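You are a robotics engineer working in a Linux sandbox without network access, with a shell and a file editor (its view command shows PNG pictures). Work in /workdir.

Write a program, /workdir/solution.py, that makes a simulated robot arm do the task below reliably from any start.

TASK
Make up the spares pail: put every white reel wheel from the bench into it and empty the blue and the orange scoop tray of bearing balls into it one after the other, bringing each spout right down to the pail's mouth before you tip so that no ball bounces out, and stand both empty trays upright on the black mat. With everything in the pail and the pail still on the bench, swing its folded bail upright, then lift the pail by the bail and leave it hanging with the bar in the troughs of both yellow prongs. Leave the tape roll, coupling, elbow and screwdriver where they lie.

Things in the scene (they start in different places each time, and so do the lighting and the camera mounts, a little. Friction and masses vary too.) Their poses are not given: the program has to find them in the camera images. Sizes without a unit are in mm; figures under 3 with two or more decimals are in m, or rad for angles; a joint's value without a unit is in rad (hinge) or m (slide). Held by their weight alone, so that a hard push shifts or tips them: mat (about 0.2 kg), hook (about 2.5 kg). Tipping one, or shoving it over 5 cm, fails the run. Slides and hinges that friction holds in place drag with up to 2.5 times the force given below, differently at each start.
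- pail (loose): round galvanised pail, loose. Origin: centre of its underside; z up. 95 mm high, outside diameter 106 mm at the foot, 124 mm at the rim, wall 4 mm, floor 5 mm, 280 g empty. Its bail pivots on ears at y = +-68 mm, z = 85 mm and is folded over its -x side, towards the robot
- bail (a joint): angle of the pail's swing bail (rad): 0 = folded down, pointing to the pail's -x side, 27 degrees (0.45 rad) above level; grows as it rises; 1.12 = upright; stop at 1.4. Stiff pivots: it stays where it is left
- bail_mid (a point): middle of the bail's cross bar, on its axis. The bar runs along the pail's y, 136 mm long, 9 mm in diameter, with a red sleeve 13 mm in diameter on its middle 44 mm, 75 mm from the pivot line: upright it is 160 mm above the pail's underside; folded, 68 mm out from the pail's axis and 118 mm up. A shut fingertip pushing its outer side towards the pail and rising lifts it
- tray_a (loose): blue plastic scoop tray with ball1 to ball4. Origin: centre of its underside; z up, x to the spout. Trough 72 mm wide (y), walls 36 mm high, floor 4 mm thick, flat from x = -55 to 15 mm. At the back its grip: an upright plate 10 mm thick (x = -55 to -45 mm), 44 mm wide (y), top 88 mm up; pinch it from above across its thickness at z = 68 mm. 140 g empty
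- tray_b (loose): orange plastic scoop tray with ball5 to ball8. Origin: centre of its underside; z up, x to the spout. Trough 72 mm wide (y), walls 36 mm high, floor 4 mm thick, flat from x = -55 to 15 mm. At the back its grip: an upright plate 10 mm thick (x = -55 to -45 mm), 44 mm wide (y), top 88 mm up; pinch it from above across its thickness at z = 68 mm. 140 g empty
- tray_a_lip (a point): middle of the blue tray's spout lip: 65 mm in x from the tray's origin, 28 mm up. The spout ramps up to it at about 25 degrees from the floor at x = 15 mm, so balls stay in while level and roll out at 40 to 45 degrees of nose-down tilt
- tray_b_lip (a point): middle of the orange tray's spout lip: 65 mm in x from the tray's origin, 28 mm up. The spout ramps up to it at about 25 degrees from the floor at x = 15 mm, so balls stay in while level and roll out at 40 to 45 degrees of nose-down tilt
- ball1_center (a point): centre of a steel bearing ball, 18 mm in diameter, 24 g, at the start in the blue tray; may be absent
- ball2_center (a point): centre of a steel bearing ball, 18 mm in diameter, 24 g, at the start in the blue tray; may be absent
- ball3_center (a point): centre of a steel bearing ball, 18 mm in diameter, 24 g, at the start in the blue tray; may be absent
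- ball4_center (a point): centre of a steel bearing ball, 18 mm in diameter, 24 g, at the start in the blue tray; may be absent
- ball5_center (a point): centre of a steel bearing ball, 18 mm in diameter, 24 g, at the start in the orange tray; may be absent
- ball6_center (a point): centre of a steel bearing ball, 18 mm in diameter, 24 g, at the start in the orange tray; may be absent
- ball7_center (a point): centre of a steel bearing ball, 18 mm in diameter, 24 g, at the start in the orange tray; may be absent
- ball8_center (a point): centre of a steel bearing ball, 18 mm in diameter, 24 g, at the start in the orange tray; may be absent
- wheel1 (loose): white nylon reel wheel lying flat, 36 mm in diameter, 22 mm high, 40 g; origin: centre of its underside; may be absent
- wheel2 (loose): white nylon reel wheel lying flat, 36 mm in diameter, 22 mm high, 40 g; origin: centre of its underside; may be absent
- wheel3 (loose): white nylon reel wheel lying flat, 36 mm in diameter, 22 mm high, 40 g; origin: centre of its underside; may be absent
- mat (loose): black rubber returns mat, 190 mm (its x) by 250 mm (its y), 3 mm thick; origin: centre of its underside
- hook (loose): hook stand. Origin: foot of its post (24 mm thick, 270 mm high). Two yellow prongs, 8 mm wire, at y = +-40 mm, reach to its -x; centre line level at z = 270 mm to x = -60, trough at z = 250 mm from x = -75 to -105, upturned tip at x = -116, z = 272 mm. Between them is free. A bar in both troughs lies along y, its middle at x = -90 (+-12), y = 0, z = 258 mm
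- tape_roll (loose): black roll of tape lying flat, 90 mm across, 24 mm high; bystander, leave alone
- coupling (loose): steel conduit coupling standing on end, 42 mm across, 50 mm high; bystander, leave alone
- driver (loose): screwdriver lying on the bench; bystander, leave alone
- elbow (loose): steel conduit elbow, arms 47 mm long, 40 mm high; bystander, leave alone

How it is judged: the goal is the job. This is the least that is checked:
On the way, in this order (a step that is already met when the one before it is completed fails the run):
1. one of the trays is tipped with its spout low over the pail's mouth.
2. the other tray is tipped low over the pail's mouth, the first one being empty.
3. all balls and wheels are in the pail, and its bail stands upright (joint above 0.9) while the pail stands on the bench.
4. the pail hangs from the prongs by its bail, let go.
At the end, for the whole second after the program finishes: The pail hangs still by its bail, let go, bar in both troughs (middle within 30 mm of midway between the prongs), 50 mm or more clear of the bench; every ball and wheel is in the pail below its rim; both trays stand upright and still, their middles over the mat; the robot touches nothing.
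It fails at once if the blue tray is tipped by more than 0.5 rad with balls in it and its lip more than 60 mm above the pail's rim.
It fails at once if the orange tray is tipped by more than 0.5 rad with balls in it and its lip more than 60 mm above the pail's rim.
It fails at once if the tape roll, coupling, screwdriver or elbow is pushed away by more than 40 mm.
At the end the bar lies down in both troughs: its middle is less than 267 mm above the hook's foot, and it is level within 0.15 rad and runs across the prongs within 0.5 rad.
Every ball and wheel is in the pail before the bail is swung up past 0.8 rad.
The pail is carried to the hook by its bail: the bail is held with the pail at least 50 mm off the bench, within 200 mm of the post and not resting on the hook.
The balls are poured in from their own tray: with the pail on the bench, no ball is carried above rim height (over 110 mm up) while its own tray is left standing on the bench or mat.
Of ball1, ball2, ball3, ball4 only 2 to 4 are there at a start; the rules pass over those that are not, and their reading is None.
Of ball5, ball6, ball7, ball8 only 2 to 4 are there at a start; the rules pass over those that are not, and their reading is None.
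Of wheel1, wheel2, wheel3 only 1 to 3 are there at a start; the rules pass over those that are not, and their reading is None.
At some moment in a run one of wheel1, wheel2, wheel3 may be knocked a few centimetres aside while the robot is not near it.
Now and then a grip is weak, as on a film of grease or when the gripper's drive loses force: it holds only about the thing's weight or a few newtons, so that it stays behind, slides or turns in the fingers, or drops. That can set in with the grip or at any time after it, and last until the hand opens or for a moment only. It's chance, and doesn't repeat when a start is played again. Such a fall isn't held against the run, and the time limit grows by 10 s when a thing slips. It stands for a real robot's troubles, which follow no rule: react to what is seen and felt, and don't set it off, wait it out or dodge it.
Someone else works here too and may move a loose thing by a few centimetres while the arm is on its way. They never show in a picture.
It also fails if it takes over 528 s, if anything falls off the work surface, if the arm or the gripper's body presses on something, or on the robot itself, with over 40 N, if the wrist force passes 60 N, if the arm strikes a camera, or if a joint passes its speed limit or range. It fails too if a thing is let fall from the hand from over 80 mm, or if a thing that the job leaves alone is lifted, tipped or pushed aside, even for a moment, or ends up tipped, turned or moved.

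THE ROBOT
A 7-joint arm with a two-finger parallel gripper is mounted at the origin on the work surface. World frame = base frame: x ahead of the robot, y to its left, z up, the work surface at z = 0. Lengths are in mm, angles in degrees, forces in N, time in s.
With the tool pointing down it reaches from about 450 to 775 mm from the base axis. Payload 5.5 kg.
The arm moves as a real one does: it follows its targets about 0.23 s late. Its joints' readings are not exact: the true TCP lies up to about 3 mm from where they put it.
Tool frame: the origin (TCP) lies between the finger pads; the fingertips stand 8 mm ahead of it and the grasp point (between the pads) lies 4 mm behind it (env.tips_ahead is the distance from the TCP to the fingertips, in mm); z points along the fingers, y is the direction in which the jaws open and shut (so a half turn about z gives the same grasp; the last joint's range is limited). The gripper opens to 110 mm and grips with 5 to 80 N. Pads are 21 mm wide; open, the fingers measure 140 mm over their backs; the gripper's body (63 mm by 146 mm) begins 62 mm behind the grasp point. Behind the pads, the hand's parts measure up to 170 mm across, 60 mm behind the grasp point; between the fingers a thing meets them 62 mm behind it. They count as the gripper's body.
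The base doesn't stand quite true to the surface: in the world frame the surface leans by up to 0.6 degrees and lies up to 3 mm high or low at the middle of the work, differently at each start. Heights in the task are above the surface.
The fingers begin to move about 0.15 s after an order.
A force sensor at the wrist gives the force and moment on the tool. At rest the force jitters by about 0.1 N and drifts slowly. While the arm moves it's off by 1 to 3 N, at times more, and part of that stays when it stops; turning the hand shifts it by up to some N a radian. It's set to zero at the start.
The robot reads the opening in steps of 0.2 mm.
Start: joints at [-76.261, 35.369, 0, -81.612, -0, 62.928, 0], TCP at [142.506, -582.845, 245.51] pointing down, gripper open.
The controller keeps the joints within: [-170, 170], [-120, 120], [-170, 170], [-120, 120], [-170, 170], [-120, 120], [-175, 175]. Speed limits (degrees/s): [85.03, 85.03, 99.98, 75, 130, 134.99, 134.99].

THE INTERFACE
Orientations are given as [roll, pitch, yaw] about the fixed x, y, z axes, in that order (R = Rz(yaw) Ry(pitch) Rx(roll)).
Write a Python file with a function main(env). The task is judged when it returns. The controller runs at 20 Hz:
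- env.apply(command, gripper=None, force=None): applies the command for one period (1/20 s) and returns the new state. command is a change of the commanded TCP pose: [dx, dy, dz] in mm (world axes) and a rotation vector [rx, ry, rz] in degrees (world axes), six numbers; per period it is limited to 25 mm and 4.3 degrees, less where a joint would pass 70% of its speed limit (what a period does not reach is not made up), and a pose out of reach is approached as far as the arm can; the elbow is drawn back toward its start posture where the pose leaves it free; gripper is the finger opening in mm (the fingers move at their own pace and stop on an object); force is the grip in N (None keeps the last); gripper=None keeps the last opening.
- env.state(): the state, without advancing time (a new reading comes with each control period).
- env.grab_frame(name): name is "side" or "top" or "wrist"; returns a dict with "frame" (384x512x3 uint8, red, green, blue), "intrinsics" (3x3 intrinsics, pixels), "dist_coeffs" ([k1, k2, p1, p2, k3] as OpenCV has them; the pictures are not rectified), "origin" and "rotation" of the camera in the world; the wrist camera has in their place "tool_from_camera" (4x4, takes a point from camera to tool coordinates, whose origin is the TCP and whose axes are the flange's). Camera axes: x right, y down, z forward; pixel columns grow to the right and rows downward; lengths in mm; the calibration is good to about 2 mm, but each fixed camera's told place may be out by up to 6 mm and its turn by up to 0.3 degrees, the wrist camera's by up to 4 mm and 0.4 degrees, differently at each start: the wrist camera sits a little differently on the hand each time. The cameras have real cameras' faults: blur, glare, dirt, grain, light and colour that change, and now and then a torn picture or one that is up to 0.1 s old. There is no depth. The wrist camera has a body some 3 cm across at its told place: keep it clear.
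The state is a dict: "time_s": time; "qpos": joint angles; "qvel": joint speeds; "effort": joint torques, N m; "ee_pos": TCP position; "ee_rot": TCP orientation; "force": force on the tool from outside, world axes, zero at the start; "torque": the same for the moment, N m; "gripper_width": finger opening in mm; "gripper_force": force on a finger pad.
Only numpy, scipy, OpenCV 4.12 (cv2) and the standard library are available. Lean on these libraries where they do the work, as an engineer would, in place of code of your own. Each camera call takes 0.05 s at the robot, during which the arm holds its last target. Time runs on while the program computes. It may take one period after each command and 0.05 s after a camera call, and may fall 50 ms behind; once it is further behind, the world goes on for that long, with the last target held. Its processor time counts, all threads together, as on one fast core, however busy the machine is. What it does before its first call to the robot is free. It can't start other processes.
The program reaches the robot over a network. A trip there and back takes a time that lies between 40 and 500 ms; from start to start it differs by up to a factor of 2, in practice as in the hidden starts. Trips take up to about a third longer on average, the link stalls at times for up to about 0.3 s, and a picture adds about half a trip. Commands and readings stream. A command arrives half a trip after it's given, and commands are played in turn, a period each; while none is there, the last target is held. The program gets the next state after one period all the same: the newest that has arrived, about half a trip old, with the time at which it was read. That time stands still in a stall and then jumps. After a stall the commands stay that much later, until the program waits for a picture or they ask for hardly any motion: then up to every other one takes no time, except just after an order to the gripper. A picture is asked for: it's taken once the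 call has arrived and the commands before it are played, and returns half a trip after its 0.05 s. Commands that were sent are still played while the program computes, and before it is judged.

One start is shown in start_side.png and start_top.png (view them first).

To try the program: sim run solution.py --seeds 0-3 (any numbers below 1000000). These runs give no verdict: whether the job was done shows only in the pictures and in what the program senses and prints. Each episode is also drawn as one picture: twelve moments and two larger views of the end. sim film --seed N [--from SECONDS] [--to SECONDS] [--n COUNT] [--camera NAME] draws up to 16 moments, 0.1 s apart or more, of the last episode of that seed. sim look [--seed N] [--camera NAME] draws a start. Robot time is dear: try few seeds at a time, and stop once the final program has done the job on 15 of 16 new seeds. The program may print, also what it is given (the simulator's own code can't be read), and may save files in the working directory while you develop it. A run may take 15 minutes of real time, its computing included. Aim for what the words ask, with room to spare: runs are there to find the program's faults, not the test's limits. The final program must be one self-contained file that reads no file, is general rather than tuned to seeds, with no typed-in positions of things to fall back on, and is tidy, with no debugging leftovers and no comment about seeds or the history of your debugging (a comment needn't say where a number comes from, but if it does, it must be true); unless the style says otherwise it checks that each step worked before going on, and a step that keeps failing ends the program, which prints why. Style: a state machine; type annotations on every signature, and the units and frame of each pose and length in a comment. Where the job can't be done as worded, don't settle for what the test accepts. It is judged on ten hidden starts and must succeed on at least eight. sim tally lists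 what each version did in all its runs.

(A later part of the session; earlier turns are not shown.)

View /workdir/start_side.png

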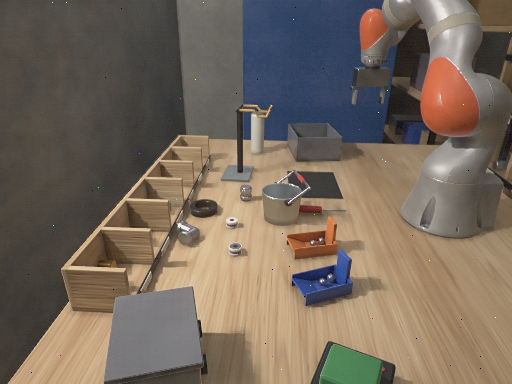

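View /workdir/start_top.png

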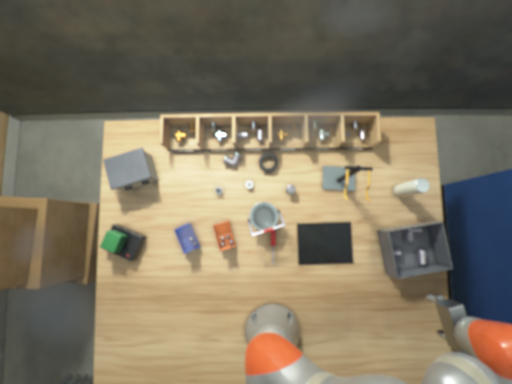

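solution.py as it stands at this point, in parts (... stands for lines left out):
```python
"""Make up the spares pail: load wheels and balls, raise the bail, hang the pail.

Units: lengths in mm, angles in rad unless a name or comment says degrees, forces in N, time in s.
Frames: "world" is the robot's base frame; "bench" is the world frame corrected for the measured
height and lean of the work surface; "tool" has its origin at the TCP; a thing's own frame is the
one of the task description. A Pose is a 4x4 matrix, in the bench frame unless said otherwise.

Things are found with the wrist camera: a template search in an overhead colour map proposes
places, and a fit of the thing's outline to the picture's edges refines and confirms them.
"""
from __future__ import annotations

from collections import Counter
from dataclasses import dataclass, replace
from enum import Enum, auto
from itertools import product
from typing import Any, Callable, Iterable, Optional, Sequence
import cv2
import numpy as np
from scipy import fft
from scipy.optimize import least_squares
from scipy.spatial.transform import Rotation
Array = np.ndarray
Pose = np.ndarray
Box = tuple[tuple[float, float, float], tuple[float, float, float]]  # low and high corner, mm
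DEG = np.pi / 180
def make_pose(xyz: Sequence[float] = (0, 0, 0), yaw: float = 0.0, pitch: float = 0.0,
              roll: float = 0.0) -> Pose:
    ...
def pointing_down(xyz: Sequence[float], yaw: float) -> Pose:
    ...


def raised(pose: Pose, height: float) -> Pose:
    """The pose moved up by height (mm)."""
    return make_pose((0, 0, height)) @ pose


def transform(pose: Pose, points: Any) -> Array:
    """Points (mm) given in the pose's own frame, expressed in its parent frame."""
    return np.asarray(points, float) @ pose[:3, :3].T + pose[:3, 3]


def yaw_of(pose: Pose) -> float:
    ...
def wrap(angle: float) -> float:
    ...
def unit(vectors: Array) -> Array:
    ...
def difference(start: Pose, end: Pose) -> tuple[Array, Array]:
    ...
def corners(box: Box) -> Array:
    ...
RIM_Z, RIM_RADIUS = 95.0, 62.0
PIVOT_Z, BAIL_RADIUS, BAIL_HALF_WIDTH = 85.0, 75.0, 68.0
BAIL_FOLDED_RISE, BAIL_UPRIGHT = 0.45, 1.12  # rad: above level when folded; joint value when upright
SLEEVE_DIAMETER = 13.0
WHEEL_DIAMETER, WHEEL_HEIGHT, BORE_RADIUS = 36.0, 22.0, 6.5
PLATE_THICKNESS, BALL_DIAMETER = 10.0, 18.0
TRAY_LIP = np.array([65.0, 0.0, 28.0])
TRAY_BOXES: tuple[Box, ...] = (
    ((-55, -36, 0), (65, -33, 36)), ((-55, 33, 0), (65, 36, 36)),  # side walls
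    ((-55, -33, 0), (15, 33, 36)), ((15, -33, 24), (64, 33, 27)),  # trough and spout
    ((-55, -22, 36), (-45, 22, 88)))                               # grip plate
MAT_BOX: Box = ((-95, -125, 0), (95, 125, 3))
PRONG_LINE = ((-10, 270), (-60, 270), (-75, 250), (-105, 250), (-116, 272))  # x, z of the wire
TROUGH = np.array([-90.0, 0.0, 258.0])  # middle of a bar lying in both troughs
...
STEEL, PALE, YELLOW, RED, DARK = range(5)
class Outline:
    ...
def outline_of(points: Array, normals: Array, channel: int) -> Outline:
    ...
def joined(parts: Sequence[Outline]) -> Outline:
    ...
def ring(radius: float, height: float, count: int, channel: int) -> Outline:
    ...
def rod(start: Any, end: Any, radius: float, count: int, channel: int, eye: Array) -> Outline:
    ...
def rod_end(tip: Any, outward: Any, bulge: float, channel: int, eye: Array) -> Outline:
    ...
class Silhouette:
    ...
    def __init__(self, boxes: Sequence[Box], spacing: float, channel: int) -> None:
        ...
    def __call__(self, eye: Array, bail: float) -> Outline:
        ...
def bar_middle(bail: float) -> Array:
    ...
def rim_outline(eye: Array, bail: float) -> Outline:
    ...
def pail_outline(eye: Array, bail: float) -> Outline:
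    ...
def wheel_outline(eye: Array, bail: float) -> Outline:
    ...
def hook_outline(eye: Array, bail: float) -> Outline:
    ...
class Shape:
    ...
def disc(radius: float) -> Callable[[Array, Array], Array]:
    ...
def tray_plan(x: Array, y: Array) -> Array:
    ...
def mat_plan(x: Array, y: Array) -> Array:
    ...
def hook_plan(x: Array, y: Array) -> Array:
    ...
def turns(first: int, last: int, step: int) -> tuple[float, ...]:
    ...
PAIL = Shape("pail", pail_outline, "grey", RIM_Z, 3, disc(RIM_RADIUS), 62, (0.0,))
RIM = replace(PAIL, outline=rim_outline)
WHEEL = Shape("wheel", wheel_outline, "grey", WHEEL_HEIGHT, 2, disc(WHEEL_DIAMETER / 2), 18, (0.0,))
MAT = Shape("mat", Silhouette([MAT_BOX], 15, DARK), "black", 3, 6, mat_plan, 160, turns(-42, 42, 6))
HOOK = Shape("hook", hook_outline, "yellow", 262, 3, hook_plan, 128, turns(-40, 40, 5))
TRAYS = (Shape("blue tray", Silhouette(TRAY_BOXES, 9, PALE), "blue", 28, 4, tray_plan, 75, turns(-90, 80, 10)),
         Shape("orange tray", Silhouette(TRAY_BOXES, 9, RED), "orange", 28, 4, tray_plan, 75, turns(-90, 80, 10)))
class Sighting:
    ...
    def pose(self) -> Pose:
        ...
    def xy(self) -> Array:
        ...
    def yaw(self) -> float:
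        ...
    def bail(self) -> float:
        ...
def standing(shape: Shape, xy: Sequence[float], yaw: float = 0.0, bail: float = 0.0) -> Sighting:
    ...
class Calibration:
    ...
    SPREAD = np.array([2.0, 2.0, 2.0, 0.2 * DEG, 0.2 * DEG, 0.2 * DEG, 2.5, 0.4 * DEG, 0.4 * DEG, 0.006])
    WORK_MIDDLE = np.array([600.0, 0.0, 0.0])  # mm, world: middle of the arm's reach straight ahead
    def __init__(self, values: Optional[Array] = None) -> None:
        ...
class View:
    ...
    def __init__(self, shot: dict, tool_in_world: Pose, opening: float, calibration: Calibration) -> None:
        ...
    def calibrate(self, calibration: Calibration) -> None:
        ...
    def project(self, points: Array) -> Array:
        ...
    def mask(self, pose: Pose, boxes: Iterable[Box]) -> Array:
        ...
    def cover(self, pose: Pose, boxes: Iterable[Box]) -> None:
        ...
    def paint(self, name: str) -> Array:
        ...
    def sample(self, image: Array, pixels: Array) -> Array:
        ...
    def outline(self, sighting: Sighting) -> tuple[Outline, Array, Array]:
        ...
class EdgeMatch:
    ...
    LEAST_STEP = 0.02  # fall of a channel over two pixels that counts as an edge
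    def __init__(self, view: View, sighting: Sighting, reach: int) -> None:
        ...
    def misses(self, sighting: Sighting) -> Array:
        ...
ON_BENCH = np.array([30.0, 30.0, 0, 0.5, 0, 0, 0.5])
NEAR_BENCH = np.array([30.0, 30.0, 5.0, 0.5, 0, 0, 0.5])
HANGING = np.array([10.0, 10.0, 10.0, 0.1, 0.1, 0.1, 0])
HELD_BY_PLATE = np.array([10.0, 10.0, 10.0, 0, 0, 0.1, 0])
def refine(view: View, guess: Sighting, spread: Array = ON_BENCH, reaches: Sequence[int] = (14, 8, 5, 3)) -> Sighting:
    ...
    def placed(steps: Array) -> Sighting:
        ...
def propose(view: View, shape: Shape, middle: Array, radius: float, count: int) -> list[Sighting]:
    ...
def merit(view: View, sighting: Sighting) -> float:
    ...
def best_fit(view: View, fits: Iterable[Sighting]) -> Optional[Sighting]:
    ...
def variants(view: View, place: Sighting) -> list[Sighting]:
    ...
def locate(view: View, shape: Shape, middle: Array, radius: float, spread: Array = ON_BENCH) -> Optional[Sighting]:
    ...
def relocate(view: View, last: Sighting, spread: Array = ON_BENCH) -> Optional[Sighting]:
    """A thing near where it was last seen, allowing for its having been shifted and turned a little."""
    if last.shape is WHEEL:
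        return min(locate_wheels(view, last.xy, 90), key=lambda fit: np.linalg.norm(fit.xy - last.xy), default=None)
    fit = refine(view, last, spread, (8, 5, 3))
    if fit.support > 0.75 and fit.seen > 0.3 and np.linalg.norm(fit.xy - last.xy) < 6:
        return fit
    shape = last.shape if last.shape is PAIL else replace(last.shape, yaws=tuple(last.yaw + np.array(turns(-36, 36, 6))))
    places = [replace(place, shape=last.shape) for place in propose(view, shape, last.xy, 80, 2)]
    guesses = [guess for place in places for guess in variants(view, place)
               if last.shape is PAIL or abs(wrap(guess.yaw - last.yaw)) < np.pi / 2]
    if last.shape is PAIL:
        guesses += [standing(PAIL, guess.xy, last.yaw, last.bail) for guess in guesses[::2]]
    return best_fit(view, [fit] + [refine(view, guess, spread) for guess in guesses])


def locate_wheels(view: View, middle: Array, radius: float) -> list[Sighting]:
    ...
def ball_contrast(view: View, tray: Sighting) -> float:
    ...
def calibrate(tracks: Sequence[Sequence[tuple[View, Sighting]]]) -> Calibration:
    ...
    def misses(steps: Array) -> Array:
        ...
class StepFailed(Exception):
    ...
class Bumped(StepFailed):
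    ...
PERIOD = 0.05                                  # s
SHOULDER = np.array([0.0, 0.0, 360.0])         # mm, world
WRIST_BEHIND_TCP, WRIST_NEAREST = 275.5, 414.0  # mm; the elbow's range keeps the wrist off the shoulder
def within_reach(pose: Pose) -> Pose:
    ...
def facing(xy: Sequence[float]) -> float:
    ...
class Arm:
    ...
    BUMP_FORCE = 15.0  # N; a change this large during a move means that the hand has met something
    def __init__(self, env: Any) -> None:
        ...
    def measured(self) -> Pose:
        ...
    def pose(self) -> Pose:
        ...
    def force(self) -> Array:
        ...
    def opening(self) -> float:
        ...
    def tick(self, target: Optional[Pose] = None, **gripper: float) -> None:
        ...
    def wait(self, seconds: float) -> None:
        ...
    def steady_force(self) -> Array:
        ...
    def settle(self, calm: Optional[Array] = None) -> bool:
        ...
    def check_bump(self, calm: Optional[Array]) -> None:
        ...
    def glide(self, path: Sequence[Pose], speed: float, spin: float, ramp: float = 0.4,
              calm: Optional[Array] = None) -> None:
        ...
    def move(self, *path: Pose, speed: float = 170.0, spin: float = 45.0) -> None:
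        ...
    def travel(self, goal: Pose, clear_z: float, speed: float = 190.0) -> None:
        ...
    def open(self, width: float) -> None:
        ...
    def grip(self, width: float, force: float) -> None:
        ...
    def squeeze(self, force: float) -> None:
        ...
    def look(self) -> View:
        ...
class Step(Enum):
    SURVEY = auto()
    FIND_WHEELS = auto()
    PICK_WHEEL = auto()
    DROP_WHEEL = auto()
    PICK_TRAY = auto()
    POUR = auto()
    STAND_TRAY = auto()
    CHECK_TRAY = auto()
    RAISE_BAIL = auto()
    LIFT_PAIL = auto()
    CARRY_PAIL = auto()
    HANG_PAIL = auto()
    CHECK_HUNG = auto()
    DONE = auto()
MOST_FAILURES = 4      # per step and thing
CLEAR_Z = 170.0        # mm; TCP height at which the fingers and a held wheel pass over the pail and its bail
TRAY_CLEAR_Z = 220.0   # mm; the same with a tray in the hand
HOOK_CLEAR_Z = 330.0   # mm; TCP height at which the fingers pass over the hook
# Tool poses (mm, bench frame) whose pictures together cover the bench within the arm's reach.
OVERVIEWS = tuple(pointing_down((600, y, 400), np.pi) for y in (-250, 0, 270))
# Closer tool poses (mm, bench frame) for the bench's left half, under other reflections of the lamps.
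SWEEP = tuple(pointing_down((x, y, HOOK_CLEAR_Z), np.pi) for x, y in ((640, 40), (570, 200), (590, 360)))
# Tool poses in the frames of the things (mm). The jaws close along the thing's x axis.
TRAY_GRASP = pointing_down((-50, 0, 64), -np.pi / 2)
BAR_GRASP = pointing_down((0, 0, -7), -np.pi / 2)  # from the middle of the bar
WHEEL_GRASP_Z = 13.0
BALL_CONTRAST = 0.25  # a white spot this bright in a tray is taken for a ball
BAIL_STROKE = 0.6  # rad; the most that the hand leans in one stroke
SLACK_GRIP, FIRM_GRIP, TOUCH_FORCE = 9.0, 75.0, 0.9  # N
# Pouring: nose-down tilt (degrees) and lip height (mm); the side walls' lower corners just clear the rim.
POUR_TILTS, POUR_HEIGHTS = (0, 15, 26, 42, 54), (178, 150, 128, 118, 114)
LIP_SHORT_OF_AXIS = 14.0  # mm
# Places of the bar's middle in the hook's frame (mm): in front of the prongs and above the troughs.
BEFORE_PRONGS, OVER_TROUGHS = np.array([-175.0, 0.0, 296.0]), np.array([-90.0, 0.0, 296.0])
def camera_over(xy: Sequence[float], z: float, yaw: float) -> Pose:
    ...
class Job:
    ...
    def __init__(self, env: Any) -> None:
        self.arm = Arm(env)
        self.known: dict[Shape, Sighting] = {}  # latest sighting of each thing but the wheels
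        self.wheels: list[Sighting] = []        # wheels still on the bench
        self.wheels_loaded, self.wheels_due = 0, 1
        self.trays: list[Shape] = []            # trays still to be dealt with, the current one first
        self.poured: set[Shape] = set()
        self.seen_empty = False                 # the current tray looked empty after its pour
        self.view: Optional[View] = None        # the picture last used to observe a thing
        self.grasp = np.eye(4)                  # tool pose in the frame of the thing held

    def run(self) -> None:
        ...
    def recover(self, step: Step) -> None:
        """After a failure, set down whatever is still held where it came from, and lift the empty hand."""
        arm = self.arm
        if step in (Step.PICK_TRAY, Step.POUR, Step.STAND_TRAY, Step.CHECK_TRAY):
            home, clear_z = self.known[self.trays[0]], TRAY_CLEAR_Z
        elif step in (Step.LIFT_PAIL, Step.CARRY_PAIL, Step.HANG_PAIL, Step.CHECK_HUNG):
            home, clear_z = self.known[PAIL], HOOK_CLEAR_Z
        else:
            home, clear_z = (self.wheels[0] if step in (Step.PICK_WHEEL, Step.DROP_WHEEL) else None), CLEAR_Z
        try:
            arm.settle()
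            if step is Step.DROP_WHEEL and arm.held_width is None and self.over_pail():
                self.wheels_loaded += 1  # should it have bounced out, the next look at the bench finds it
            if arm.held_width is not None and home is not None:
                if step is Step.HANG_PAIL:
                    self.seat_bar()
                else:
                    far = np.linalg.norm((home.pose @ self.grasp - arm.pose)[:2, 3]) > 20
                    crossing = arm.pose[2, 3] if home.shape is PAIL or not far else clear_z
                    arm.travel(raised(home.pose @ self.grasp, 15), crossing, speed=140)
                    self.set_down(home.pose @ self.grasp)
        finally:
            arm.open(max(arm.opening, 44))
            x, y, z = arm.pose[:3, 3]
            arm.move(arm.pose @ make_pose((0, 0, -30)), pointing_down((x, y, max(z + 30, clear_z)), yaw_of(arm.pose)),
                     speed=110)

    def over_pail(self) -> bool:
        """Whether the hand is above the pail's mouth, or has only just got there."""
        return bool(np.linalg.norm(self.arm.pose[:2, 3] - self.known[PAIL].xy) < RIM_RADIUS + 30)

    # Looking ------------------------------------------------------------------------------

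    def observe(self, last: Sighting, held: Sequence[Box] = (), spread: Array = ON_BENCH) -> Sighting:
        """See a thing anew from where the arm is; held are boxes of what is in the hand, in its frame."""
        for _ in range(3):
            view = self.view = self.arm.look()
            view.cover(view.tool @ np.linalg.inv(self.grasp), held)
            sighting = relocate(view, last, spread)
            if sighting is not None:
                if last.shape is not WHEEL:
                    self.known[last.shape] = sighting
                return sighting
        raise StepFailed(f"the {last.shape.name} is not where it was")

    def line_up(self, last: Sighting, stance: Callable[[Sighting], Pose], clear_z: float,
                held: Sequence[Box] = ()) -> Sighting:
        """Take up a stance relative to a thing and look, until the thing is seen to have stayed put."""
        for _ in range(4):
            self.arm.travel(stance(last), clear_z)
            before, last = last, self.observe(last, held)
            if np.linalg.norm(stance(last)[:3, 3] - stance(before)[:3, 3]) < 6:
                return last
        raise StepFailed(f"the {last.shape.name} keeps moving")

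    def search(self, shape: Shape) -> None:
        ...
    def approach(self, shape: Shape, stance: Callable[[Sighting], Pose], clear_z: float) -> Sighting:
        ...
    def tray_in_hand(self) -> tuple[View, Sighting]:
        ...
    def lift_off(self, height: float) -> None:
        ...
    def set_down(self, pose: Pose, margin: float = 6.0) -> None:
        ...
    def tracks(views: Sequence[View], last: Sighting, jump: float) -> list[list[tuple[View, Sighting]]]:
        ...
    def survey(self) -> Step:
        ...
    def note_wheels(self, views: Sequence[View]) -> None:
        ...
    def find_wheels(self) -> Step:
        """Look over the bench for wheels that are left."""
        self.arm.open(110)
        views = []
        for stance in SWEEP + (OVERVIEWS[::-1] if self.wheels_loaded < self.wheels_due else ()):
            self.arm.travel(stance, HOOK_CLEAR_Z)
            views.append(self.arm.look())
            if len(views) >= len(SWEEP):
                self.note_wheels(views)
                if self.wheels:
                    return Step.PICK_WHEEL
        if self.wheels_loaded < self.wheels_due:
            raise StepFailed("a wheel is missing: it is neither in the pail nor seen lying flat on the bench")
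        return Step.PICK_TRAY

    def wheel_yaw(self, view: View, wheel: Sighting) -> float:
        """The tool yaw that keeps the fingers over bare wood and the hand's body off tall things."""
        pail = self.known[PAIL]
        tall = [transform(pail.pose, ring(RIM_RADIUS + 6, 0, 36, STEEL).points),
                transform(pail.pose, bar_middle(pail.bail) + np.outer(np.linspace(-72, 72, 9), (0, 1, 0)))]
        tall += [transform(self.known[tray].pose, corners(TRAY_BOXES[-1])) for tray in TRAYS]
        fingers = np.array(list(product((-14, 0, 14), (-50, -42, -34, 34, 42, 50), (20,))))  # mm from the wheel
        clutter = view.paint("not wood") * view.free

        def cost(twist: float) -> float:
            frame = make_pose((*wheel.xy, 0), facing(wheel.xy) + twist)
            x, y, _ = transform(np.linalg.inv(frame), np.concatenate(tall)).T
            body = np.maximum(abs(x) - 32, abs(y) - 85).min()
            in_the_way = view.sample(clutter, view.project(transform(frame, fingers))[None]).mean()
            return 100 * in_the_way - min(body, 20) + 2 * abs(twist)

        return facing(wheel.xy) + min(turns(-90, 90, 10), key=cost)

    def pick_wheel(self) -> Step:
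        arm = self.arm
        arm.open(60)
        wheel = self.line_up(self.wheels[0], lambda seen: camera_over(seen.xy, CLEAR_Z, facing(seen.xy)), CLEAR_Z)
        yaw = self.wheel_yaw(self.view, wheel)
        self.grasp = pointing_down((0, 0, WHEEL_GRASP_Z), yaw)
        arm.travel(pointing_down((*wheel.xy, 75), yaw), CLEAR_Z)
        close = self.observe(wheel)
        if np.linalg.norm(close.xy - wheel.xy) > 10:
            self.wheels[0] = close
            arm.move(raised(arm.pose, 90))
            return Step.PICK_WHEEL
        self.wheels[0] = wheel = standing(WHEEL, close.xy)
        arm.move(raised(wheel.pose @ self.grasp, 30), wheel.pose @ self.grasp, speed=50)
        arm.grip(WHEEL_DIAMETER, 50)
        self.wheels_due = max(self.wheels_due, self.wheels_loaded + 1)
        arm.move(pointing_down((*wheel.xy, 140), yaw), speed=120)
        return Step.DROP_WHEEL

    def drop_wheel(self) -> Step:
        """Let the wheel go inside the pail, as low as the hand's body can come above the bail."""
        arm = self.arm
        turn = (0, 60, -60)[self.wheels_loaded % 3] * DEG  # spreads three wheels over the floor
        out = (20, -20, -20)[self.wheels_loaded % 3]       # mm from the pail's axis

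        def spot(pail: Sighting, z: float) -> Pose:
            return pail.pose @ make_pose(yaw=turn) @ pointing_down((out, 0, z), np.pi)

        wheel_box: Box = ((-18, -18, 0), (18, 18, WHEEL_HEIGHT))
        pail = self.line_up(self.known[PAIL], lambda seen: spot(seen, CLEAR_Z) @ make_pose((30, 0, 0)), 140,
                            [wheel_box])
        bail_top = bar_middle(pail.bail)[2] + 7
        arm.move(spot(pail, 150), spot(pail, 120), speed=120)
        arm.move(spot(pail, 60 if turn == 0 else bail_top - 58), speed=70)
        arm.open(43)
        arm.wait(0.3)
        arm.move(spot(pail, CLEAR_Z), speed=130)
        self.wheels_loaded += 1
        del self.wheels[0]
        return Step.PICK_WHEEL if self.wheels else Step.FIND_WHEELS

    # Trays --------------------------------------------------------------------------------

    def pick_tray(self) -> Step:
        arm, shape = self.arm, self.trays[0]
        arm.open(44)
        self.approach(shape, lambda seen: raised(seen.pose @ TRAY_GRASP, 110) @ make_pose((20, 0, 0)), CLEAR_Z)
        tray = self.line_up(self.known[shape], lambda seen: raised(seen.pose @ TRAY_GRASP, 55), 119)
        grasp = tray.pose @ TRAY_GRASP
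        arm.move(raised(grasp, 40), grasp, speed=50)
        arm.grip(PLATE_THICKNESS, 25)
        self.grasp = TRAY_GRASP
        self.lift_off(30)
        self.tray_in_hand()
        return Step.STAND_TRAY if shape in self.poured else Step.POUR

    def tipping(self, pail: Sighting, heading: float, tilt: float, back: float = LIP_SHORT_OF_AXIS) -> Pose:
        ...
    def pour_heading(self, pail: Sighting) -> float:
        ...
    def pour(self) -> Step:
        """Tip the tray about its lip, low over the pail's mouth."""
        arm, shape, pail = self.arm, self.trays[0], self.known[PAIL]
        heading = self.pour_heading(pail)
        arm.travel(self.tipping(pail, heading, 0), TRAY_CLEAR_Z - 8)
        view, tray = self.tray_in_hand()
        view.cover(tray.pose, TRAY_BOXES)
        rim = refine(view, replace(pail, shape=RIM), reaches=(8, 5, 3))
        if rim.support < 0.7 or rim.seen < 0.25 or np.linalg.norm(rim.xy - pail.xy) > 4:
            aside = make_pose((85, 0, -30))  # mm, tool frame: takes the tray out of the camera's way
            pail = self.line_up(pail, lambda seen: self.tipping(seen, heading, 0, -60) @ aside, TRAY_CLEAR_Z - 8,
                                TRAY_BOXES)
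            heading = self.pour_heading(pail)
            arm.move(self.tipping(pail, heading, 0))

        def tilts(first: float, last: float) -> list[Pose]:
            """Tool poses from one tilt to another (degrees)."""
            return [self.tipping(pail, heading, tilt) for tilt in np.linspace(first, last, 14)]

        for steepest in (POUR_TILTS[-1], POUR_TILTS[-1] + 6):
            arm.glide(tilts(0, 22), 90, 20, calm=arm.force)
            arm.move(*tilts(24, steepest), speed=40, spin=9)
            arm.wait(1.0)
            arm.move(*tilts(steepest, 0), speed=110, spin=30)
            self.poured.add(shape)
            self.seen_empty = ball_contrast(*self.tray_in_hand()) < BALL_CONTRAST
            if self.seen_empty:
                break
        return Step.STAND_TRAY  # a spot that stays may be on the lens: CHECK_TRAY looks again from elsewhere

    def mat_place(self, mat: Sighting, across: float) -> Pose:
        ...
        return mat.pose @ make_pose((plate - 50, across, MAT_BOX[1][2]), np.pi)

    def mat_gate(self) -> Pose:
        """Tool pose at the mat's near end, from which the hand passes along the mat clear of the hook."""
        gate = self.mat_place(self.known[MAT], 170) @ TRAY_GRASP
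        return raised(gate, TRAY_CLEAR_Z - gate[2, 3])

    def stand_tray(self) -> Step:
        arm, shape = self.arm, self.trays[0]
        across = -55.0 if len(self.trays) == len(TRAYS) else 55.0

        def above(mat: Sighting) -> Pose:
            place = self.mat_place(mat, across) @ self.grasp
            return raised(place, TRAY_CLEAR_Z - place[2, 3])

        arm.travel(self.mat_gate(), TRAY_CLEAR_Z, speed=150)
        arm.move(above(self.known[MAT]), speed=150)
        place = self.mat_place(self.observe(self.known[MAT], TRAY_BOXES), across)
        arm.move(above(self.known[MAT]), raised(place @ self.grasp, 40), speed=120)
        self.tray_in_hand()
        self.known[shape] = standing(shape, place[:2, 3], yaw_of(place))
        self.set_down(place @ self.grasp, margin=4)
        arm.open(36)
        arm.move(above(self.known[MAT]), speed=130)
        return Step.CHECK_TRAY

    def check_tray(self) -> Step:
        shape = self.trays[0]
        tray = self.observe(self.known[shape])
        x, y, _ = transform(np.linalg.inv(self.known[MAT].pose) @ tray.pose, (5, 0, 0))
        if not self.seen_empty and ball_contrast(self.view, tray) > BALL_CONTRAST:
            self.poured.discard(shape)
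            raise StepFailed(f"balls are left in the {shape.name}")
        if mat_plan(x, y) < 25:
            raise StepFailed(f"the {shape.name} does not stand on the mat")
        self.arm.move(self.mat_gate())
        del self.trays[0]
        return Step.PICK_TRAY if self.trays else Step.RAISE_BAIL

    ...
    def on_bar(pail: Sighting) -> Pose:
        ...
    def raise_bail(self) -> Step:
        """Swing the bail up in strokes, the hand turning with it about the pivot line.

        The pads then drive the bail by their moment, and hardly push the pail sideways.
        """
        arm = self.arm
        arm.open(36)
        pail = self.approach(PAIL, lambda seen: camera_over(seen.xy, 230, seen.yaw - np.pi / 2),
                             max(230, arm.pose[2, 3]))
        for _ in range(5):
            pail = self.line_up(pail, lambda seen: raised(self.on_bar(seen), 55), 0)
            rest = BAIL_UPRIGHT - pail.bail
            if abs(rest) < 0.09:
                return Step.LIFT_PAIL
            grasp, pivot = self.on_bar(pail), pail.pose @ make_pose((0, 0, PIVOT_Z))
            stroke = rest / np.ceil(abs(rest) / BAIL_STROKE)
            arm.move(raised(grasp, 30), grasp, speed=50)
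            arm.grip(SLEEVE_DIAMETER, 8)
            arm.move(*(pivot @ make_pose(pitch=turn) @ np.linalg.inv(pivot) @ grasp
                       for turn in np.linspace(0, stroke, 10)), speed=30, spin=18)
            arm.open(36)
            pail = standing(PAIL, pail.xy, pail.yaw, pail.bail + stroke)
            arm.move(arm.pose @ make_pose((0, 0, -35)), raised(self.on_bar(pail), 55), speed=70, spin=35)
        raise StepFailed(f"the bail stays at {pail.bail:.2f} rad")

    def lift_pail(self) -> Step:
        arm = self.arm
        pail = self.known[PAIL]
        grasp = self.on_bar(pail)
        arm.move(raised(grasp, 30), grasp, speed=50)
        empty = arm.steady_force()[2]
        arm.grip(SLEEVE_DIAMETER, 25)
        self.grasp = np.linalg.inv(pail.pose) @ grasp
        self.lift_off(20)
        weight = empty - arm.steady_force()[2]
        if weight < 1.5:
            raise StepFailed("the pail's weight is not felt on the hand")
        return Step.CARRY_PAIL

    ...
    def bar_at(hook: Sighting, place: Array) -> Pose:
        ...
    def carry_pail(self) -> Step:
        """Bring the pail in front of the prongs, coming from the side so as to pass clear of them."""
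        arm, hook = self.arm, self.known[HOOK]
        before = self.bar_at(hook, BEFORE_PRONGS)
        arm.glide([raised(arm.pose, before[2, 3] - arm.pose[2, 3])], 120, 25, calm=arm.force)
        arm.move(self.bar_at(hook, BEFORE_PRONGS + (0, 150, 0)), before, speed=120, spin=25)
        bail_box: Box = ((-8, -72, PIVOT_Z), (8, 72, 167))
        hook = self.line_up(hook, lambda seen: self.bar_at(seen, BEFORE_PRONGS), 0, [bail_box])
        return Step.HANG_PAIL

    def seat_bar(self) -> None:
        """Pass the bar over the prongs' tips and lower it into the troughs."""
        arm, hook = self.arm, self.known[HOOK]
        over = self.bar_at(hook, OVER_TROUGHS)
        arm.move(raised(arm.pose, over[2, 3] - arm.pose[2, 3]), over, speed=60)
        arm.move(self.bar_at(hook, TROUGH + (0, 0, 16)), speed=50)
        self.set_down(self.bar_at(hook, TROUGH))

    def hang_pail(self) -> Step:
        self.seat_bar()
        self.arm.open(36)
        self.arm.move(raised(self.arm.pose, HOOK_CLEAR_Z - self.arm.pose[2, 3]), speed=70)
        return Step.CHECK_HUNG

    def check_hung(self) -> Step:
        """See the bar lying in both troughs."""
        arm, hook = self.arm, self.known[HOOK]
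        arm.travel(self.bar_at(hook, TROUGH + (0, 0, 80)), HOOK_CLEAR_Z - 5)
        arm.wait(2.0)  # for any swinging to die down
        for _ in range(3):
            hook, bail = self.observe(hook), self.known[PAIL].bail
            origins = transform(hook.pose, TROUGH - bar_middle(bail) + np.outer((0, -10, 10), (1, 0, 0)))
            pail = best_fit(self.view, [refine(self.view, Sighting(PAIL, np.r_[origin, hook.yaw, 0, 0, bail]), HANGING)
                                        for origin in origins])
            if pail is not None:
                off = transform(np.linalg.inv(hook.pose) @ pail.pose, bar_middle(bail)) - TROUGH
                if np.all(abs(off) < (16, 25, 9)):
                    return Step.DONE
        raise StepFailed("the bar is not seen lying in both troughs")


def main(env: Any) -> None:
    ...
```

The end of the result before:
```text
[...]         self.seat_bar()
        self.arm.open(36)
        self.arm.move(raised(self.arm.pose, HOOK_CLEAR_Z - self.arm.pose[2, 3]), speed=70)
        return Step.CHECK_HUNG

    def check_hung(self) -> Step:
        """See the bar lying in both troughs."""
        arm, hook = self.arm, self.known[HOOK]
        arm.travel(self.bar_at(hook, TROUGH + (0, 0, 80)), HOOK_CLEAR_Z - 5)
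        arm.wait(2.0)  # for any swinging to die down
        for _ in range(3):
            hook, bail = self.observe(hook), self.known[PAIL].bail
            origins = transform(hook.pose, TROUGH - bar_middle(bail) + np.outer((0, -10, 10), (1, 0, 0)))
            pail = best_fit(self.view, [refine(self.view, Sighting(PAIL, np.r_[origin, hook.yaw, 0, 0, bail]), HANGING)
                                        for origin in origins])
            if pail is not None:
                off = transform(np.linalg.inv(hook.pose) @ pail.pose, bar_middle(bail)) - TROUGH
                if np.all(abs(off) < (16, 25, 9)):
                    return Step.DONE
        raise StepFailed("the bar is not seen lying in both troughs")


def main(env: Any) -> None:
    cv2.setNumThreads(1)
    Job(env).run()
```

```bash
cd /workdir; python3 - <<'E'
s=open('solution.py').read()
def rep(a,b):
    global s
    assert s.count(a)==1, (s.count(a),a)
    s=s.replace(a,b)
a=s.index("    def wheel_yaw"); b=s.index("    def drop_wheel")
s=s[:a]+'''    def wheel_grasp(self, view: View, wheel: Sighting) -> Pose:
        """Tool pose in the wheel's frame: fingers over bare wood, and the hand turned or leant off tall things."""
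        pail = self.known[PAIL]
        tall = [transform(pail.pose, ring(RIM_RADIUS + 4, RIM_Z, 36, STEEL).points),
                transform(pail.pose, bar_middle(pail.bail) + np.outer(np.linspace(-72, 72, 9), (0, 1, 0)))]
        tall += [transform(self.known[tray].pose, corners(TRAY_BOXES[-1])[1::2]) for tray in TRAYS]
        around = np.concatenate(tall) - (*wheel.xy, 0)                                      # mm from the wheel
        fingers = np.array(list(product((-14, 0, 14), (-50, -42, -34, 34, 42, 50), (20,))))  # likewise
        clutter = view.paint("not wood") * view.free
        options = []
        for twist, lean in product(turns(-90, 90, 10), turns(-24, 24, 12)):
            yaw = facing(wheel.xy) + twist
            grasp = pointing_down((0, 0, WHEEL_GRASP_Z + 8 * abs(lean)), yaw) @ make_pose(pitch=lean)
            x, y, _ = transform(np.linalg.inv(grasp), around).T
            room = np.maximum(abs(x) - 32, abs(y) - 85).min()  # mm beside the hand's body
            in_the_way = view.sample(clutter, view.project(transform(make_pose((*wheel.xy, 0), yaw), fingers))[None])
            options.append((100 * in_the_way.mean() - 2 * min(room, 12) + 2 * abs(twist) + 30 * abs(lean), grasp))
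        return min(options, key=lambda option: option[0])[1]

    def pick_wheel(self) -> Step:
        arm = self.arm
        arm.open(60)
        wheel = self.line_up(self.wheels[0], lambda seen: camera_over(seen.xy, CLEAR_Z, facing(seen.xy)), CLEAR_Z)
        self.grasp = self.wheel_grasp(self.view, wheel)
        grasp = make_pose((*wheel.xy, 0)) @ self.grasp
        arm.travel(backed(grasp, 160), CLEAR_Z)
        arm.move(backed(grasp, 62))
        close = self.observe(wheel)
        if np.linalg.norm(close.xy - wheel.xy) > 10:
            raise StepFailed("the wheel has moved")
        self.wheels[0] = standing(WHEEL, close.xy)
        grasp = self.wheels[0].pose @ self.grasp
        arm.move(backed(grasp, 30), grasp, speed=50)
        arm.grip(WHEEL_DIAMETER, 50)
        self.wheels_due = max(self.wheels_due, self.wheels_loaded + 1)
        arm.move(backed(grasp, 135), speed=120)
        return Step.DROP_WHEEL

'''+s[b:]
rep('''def transform(''','''def backed(tool: Pose, distance: float) -> Pose:
    """The tool pose drawn back along its fingers by distance (mm)."""
    return tool @ make_pose((0, 0, -distance))


def transform(''')
rep("""arm.move(arm.pose @ make_pose((0, 0, -30)), pointing_down((x, y, max(z + 30, clear_z)), yaw_of(arm.pose)),
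                     speed=110)""","""arm.move(clear, pointing_down((x, y, max(z, clear_z)), yaw_of(clear)), speed=110)""")
rep("            x, y, z = arm.pose[:3, 3]\n","            clear = backed(arm.pose, 40)\n            x, y, z = clear[:3, 3]\n")
rep("arm.move(arm.pose @ make_pose((0, 0, -35)), raised","arm.move(backed(arm.pose, 35), raised")
rep("held: Sequence[Box] = (), spread: Array = ON_BENCH) -> Sighting:","held: Sequence[Box] = ()) -> Sighting:")
rep("            sighting = relocate(view, last, spread)","            sighting = relocate(view, last)")
rep("        hook = self.line_up(hook, lambda","        self.line_up(hook, lambda")
rep("""        self.tray_in_hand()
        self.known[shape] = standing(shape, place[:2, 3], yaw_of(place))
""","""        self.known[shape] = standing(shape, place[:2, 3], yaw_of(place))
        self.tray_in_hand()
""")
rep("""    shape = last.shape if last.shape is PAIL else replace(last.shape, yaws=tuple(last.yaw + np.array(turns(-36, 36, 6))))
""","""    yaws = PAIL.yaws if last.shape is PAIL else tuple(last.yaw + turn for turn in turns(-36, 36, 6))
    shape = replace(last.shape, yaws=yaws)
""")
rep("        self.wheels_loaded, self.wheels_due = 0, 1\n","        self.wheels_loaded = 0\n        self.wheels_due = 1                     # the fewest wheels there can be, from those gripped so far\n")
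rep("WHEEL_GRASP_Z = 13.0\n","WHEEL_GRASP_Z = 13.0  # mm; TCP height above the bench\n")
rep("        bail_box: Box = ((-8, -72, PIVOT_Z), (8, 72, 167))\n","        bail_box: Box = ((-8, -72, PIVOT_Z), (8, 72, 167))  # mm, pail's frame\n")
rep("(18, 18, WHEEL_HEIGHT))\n","(18, 18, WHEEL_HEIGHT))  # mm, wheel's frame\n")
rep("        def spot(pail: Sighting, z: float) -> Pose:\n","        def spot(pail: Sighting, z: float) -> Pose:\n            \"\"\"Tool pose over this wheel's spot, at TCP height z (mm).\"\"\"\n")
rep("        def above(mat: Sighting) -> Pose:\n","        def above(mat: Sighting) -> Pose:\n            \"\"\"Tool pose at crossing height over the tray's place.\"\"\"\n")
rep("else 55.0\n","else 55.0  # mm; the far place is filled first\n")
rep("    def pick_wheel(self) -> Step:\n",'    def pick_wheel(self) -> Step:\n        """Look at the next wheel from above and again from close by, then grip it and lift it."""\n')
rep("    def pick_tray(self) -> Step:\n",'    def pick_tray(self) -> Step:\n        """Pinch the current tray\'s grip plate and lift the tray."""\n')
rep("    def stand_tray(self) -> Step:\n",'    def stand_tray(self) -> Step:\n        """Stand the tray on the mat with its spout toward the robot."""\n')
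rep("    def check_tray(self) -> Step:\n",'    def check_tray(self) -> Step:\n        """See the tray standing empty on the mat."""\n')
rep("    def lift_pail(self) -> Step:\n        arm = self.arm\n        pail = self.known[PAIL]\n",'    def lift_pail(self) -> Step:\n        """Grip the sleeve of the upright bail and take the pail\'s weight."""\n        arm, pail = self.arm, self.known[PAIL]\n')
rep("    def hang_pail(self) -> Step:\n",'    def hang_pail(self) -> Step:\n        """Seat the bar, let go and draw the fingers up between the prongs."""\n')
rep("one of the task description. A Pose is a 4x4 matrix, in the bench frame unless said otherwise.","one of the task description. A Pose is a 4x4 matrix, in the bench frame unless said otherwise.\nBare numbers in the moves are mm (heights above the bench, or above the pose named), mm/s for\nspeed and degrees/s for spin.")
open('solution.py','w').write(s)
t=s.replace("turns(-24, 24, 12)","(turns(24,24,1) if self.wheels_loaded else turns(-24, 24, 12))").replace("        return Step.PICK_TRAY\n\n    def wheel_grasp","        return Step.DONE\n\n    def wheel_grasp")
open('lean.py','w').write(t+open('dev_tail.py').read())
E
awk 'length>120{print NR": "length}' solution.py; sed -n '/def lift_off/,/# Wheels --/p' solution.py; time sim run lean.py --seeds 7
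```

```text
    def lift_off(self, height: float) -> None:
        """Lift what is held by height (mm), tightening the grip once it is off the bench."""
        start = self.arm.pose
        self.arm.glide([raised(start, 4)], 20, 10)
        self.arm.squeeze(FIRM_GRIP)
        self.arm.move(raised(start, height), speed=50)
        if self.arm.state["gripper_force"] < FIRM_GRIP / 2:
            raise StepFailed("the grip has too little force")

    def set_down(self, pose: Pose, margin: float = 6.0) -> None:
        """Lower what is held, by steps within margin (mm) of a tool pose, until it is felt to rest.

        The arm is stiff, so the grip is slackened first: the thing then gives in the fingers.
        """
        arm = self.arm
        arm.squeeze(SLACK_GRIP)
        try:
            arm.move(raised(pose, margin + 1), speed=50)
        except Bumped:  # it hung lower than thought, and rests already
            return
        carried = arm.steady_force()[2]
        for height in np.arange(margin, -margin, -1.0):
            arm.glide([raised(pose, height)], 30, 10, ramp=PERIOD)
            arm.settle()
            relief = arm.steady_force()[2] - carried
            if relief > TOUCH_FORCE:
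                return

    # Survey -------------------------------------------------------------------------------

    @staticmethod
    def tracks(views: Sequence[View], last: Sighting, jump: float) -> list[list[tuple[View, Sighting]]]:
        """A thing's clear sightings in the views, in order, split wherever it has moved by jump (mm)."""
        tracks: list[list[tuple[View, Sighting]]] = []
        for view in views:
            fit = relocate(view, last, NEAR_BENCH) if EdgeMatch(view, last, 3).seen > 0.6 else None
            if fit is None or fit.support < 0.72 or fit.seen < 0.6 or abs(fit.values[2]) > 16:
                continue
            if not tracks or np.linalg.norm(fit.xy - tracks[-1][-1][1].xy) > jump:
                tracks.append([])
            tracks[-1].append((view, fit))
        return tracks

    def survey(self) -> Step:
        """Find the things, then calibrate on pictures taken with the hand turned different ways."""
        arm = self.arm
        arm.calibration, self.known = Calibration(), {}
        views = []
        for overview in OVERVIEWS:
            arm.travel(overview, HOOK_CLEAR_Z)
            views.append(arm.look())
        for shape in (PAIL, MAT, HOOK, *TRAYS):
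            found = [locate(view, shape, view.camera[:2, 3], 380, NEAR_BENCH) for view in views]
            if not any(found):
                raise StepFailed(f"the {shape.name} is not in sight")
            self.known[shape] = max(filter(None, found), key=lambda fit: fit.seen * fit.support)
        pail = self.known[PAIL].xy
        between_trays = np.mean([self.known[tray].xy for tray in TRAYS], 0)
        for xy, z, twist in ((between_trays, 300, 60), (pail, 230, 90), (pail, 230, -90)):
            arm.travel(camera_over(xy, z, facing(xy) + twist * DEG), 230)
            views.append(arm.look())
        for jump in (13, 6):  # a first calibration lets smaller moves be told from camera errors
            tracks = [track for last in self.known.values() for track in self.tracks(views, last, jump)]
            if max(map(len, tracks), default=0) < 2:
                raise StepFailed("nothing is seen clearly enough to calibrate on")
            arm.calibration = calibrate(tracks)
            for view in views:
                view.calibrate(arm.calibration)
        for track in tracks:
            view, fit = max(track, key=lambda pair: pair[1].seen * pair[1].support)
            self.known[fit.shape] = refine(view, standing(fit.shape, fit.xy, fit.yaw, fit.bail))
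        self.known = {shape: standing(shape, fit.xy, fit.yaw, fit.bail) for shape, fit in self.known.items()}
        self.trays = sorted(TRAYS, key=lambda tray: np.linalg.norm(self.known[tray].xy - pail))
        self.note_wheels(views)
        return Step.PICK_WHEEL if self.wheels else Step.FIND_WHEELS

    # Wheels -------------------------------------------------------------------------------
seed 7: ran (84.35 s, 10.53 s of it while the program computed)
  peaks (forces smoothed over 0.04 s; joint_speed as a share of its limit): {'wrist_N': 1.3, 'joint_speed': 0.41}; upsets: ['wheel2 knocked at 13.7 s']
  printed:
       0.0 s  SURVEY
      31.3 s  PICK_WHEEL
      51.9 s  DROP_WHEEL
      62.7 s  PICK_WHEEL
      68.8 s  PICK_WHEEL failed: the wheel is not where it was
      70.6 s  FIND_WHEELS
      82.4 s  The pail is made up and hangs on the hook.
    tag 74268 qmax [ 76.  58.  22. 100.  13.  88.  95.]
seed 7 drawn, picture: /workdir/pics/film_19_7.png
1 run

real	2m16.796s
user	0m0.047s
sys	0m0.016s
```

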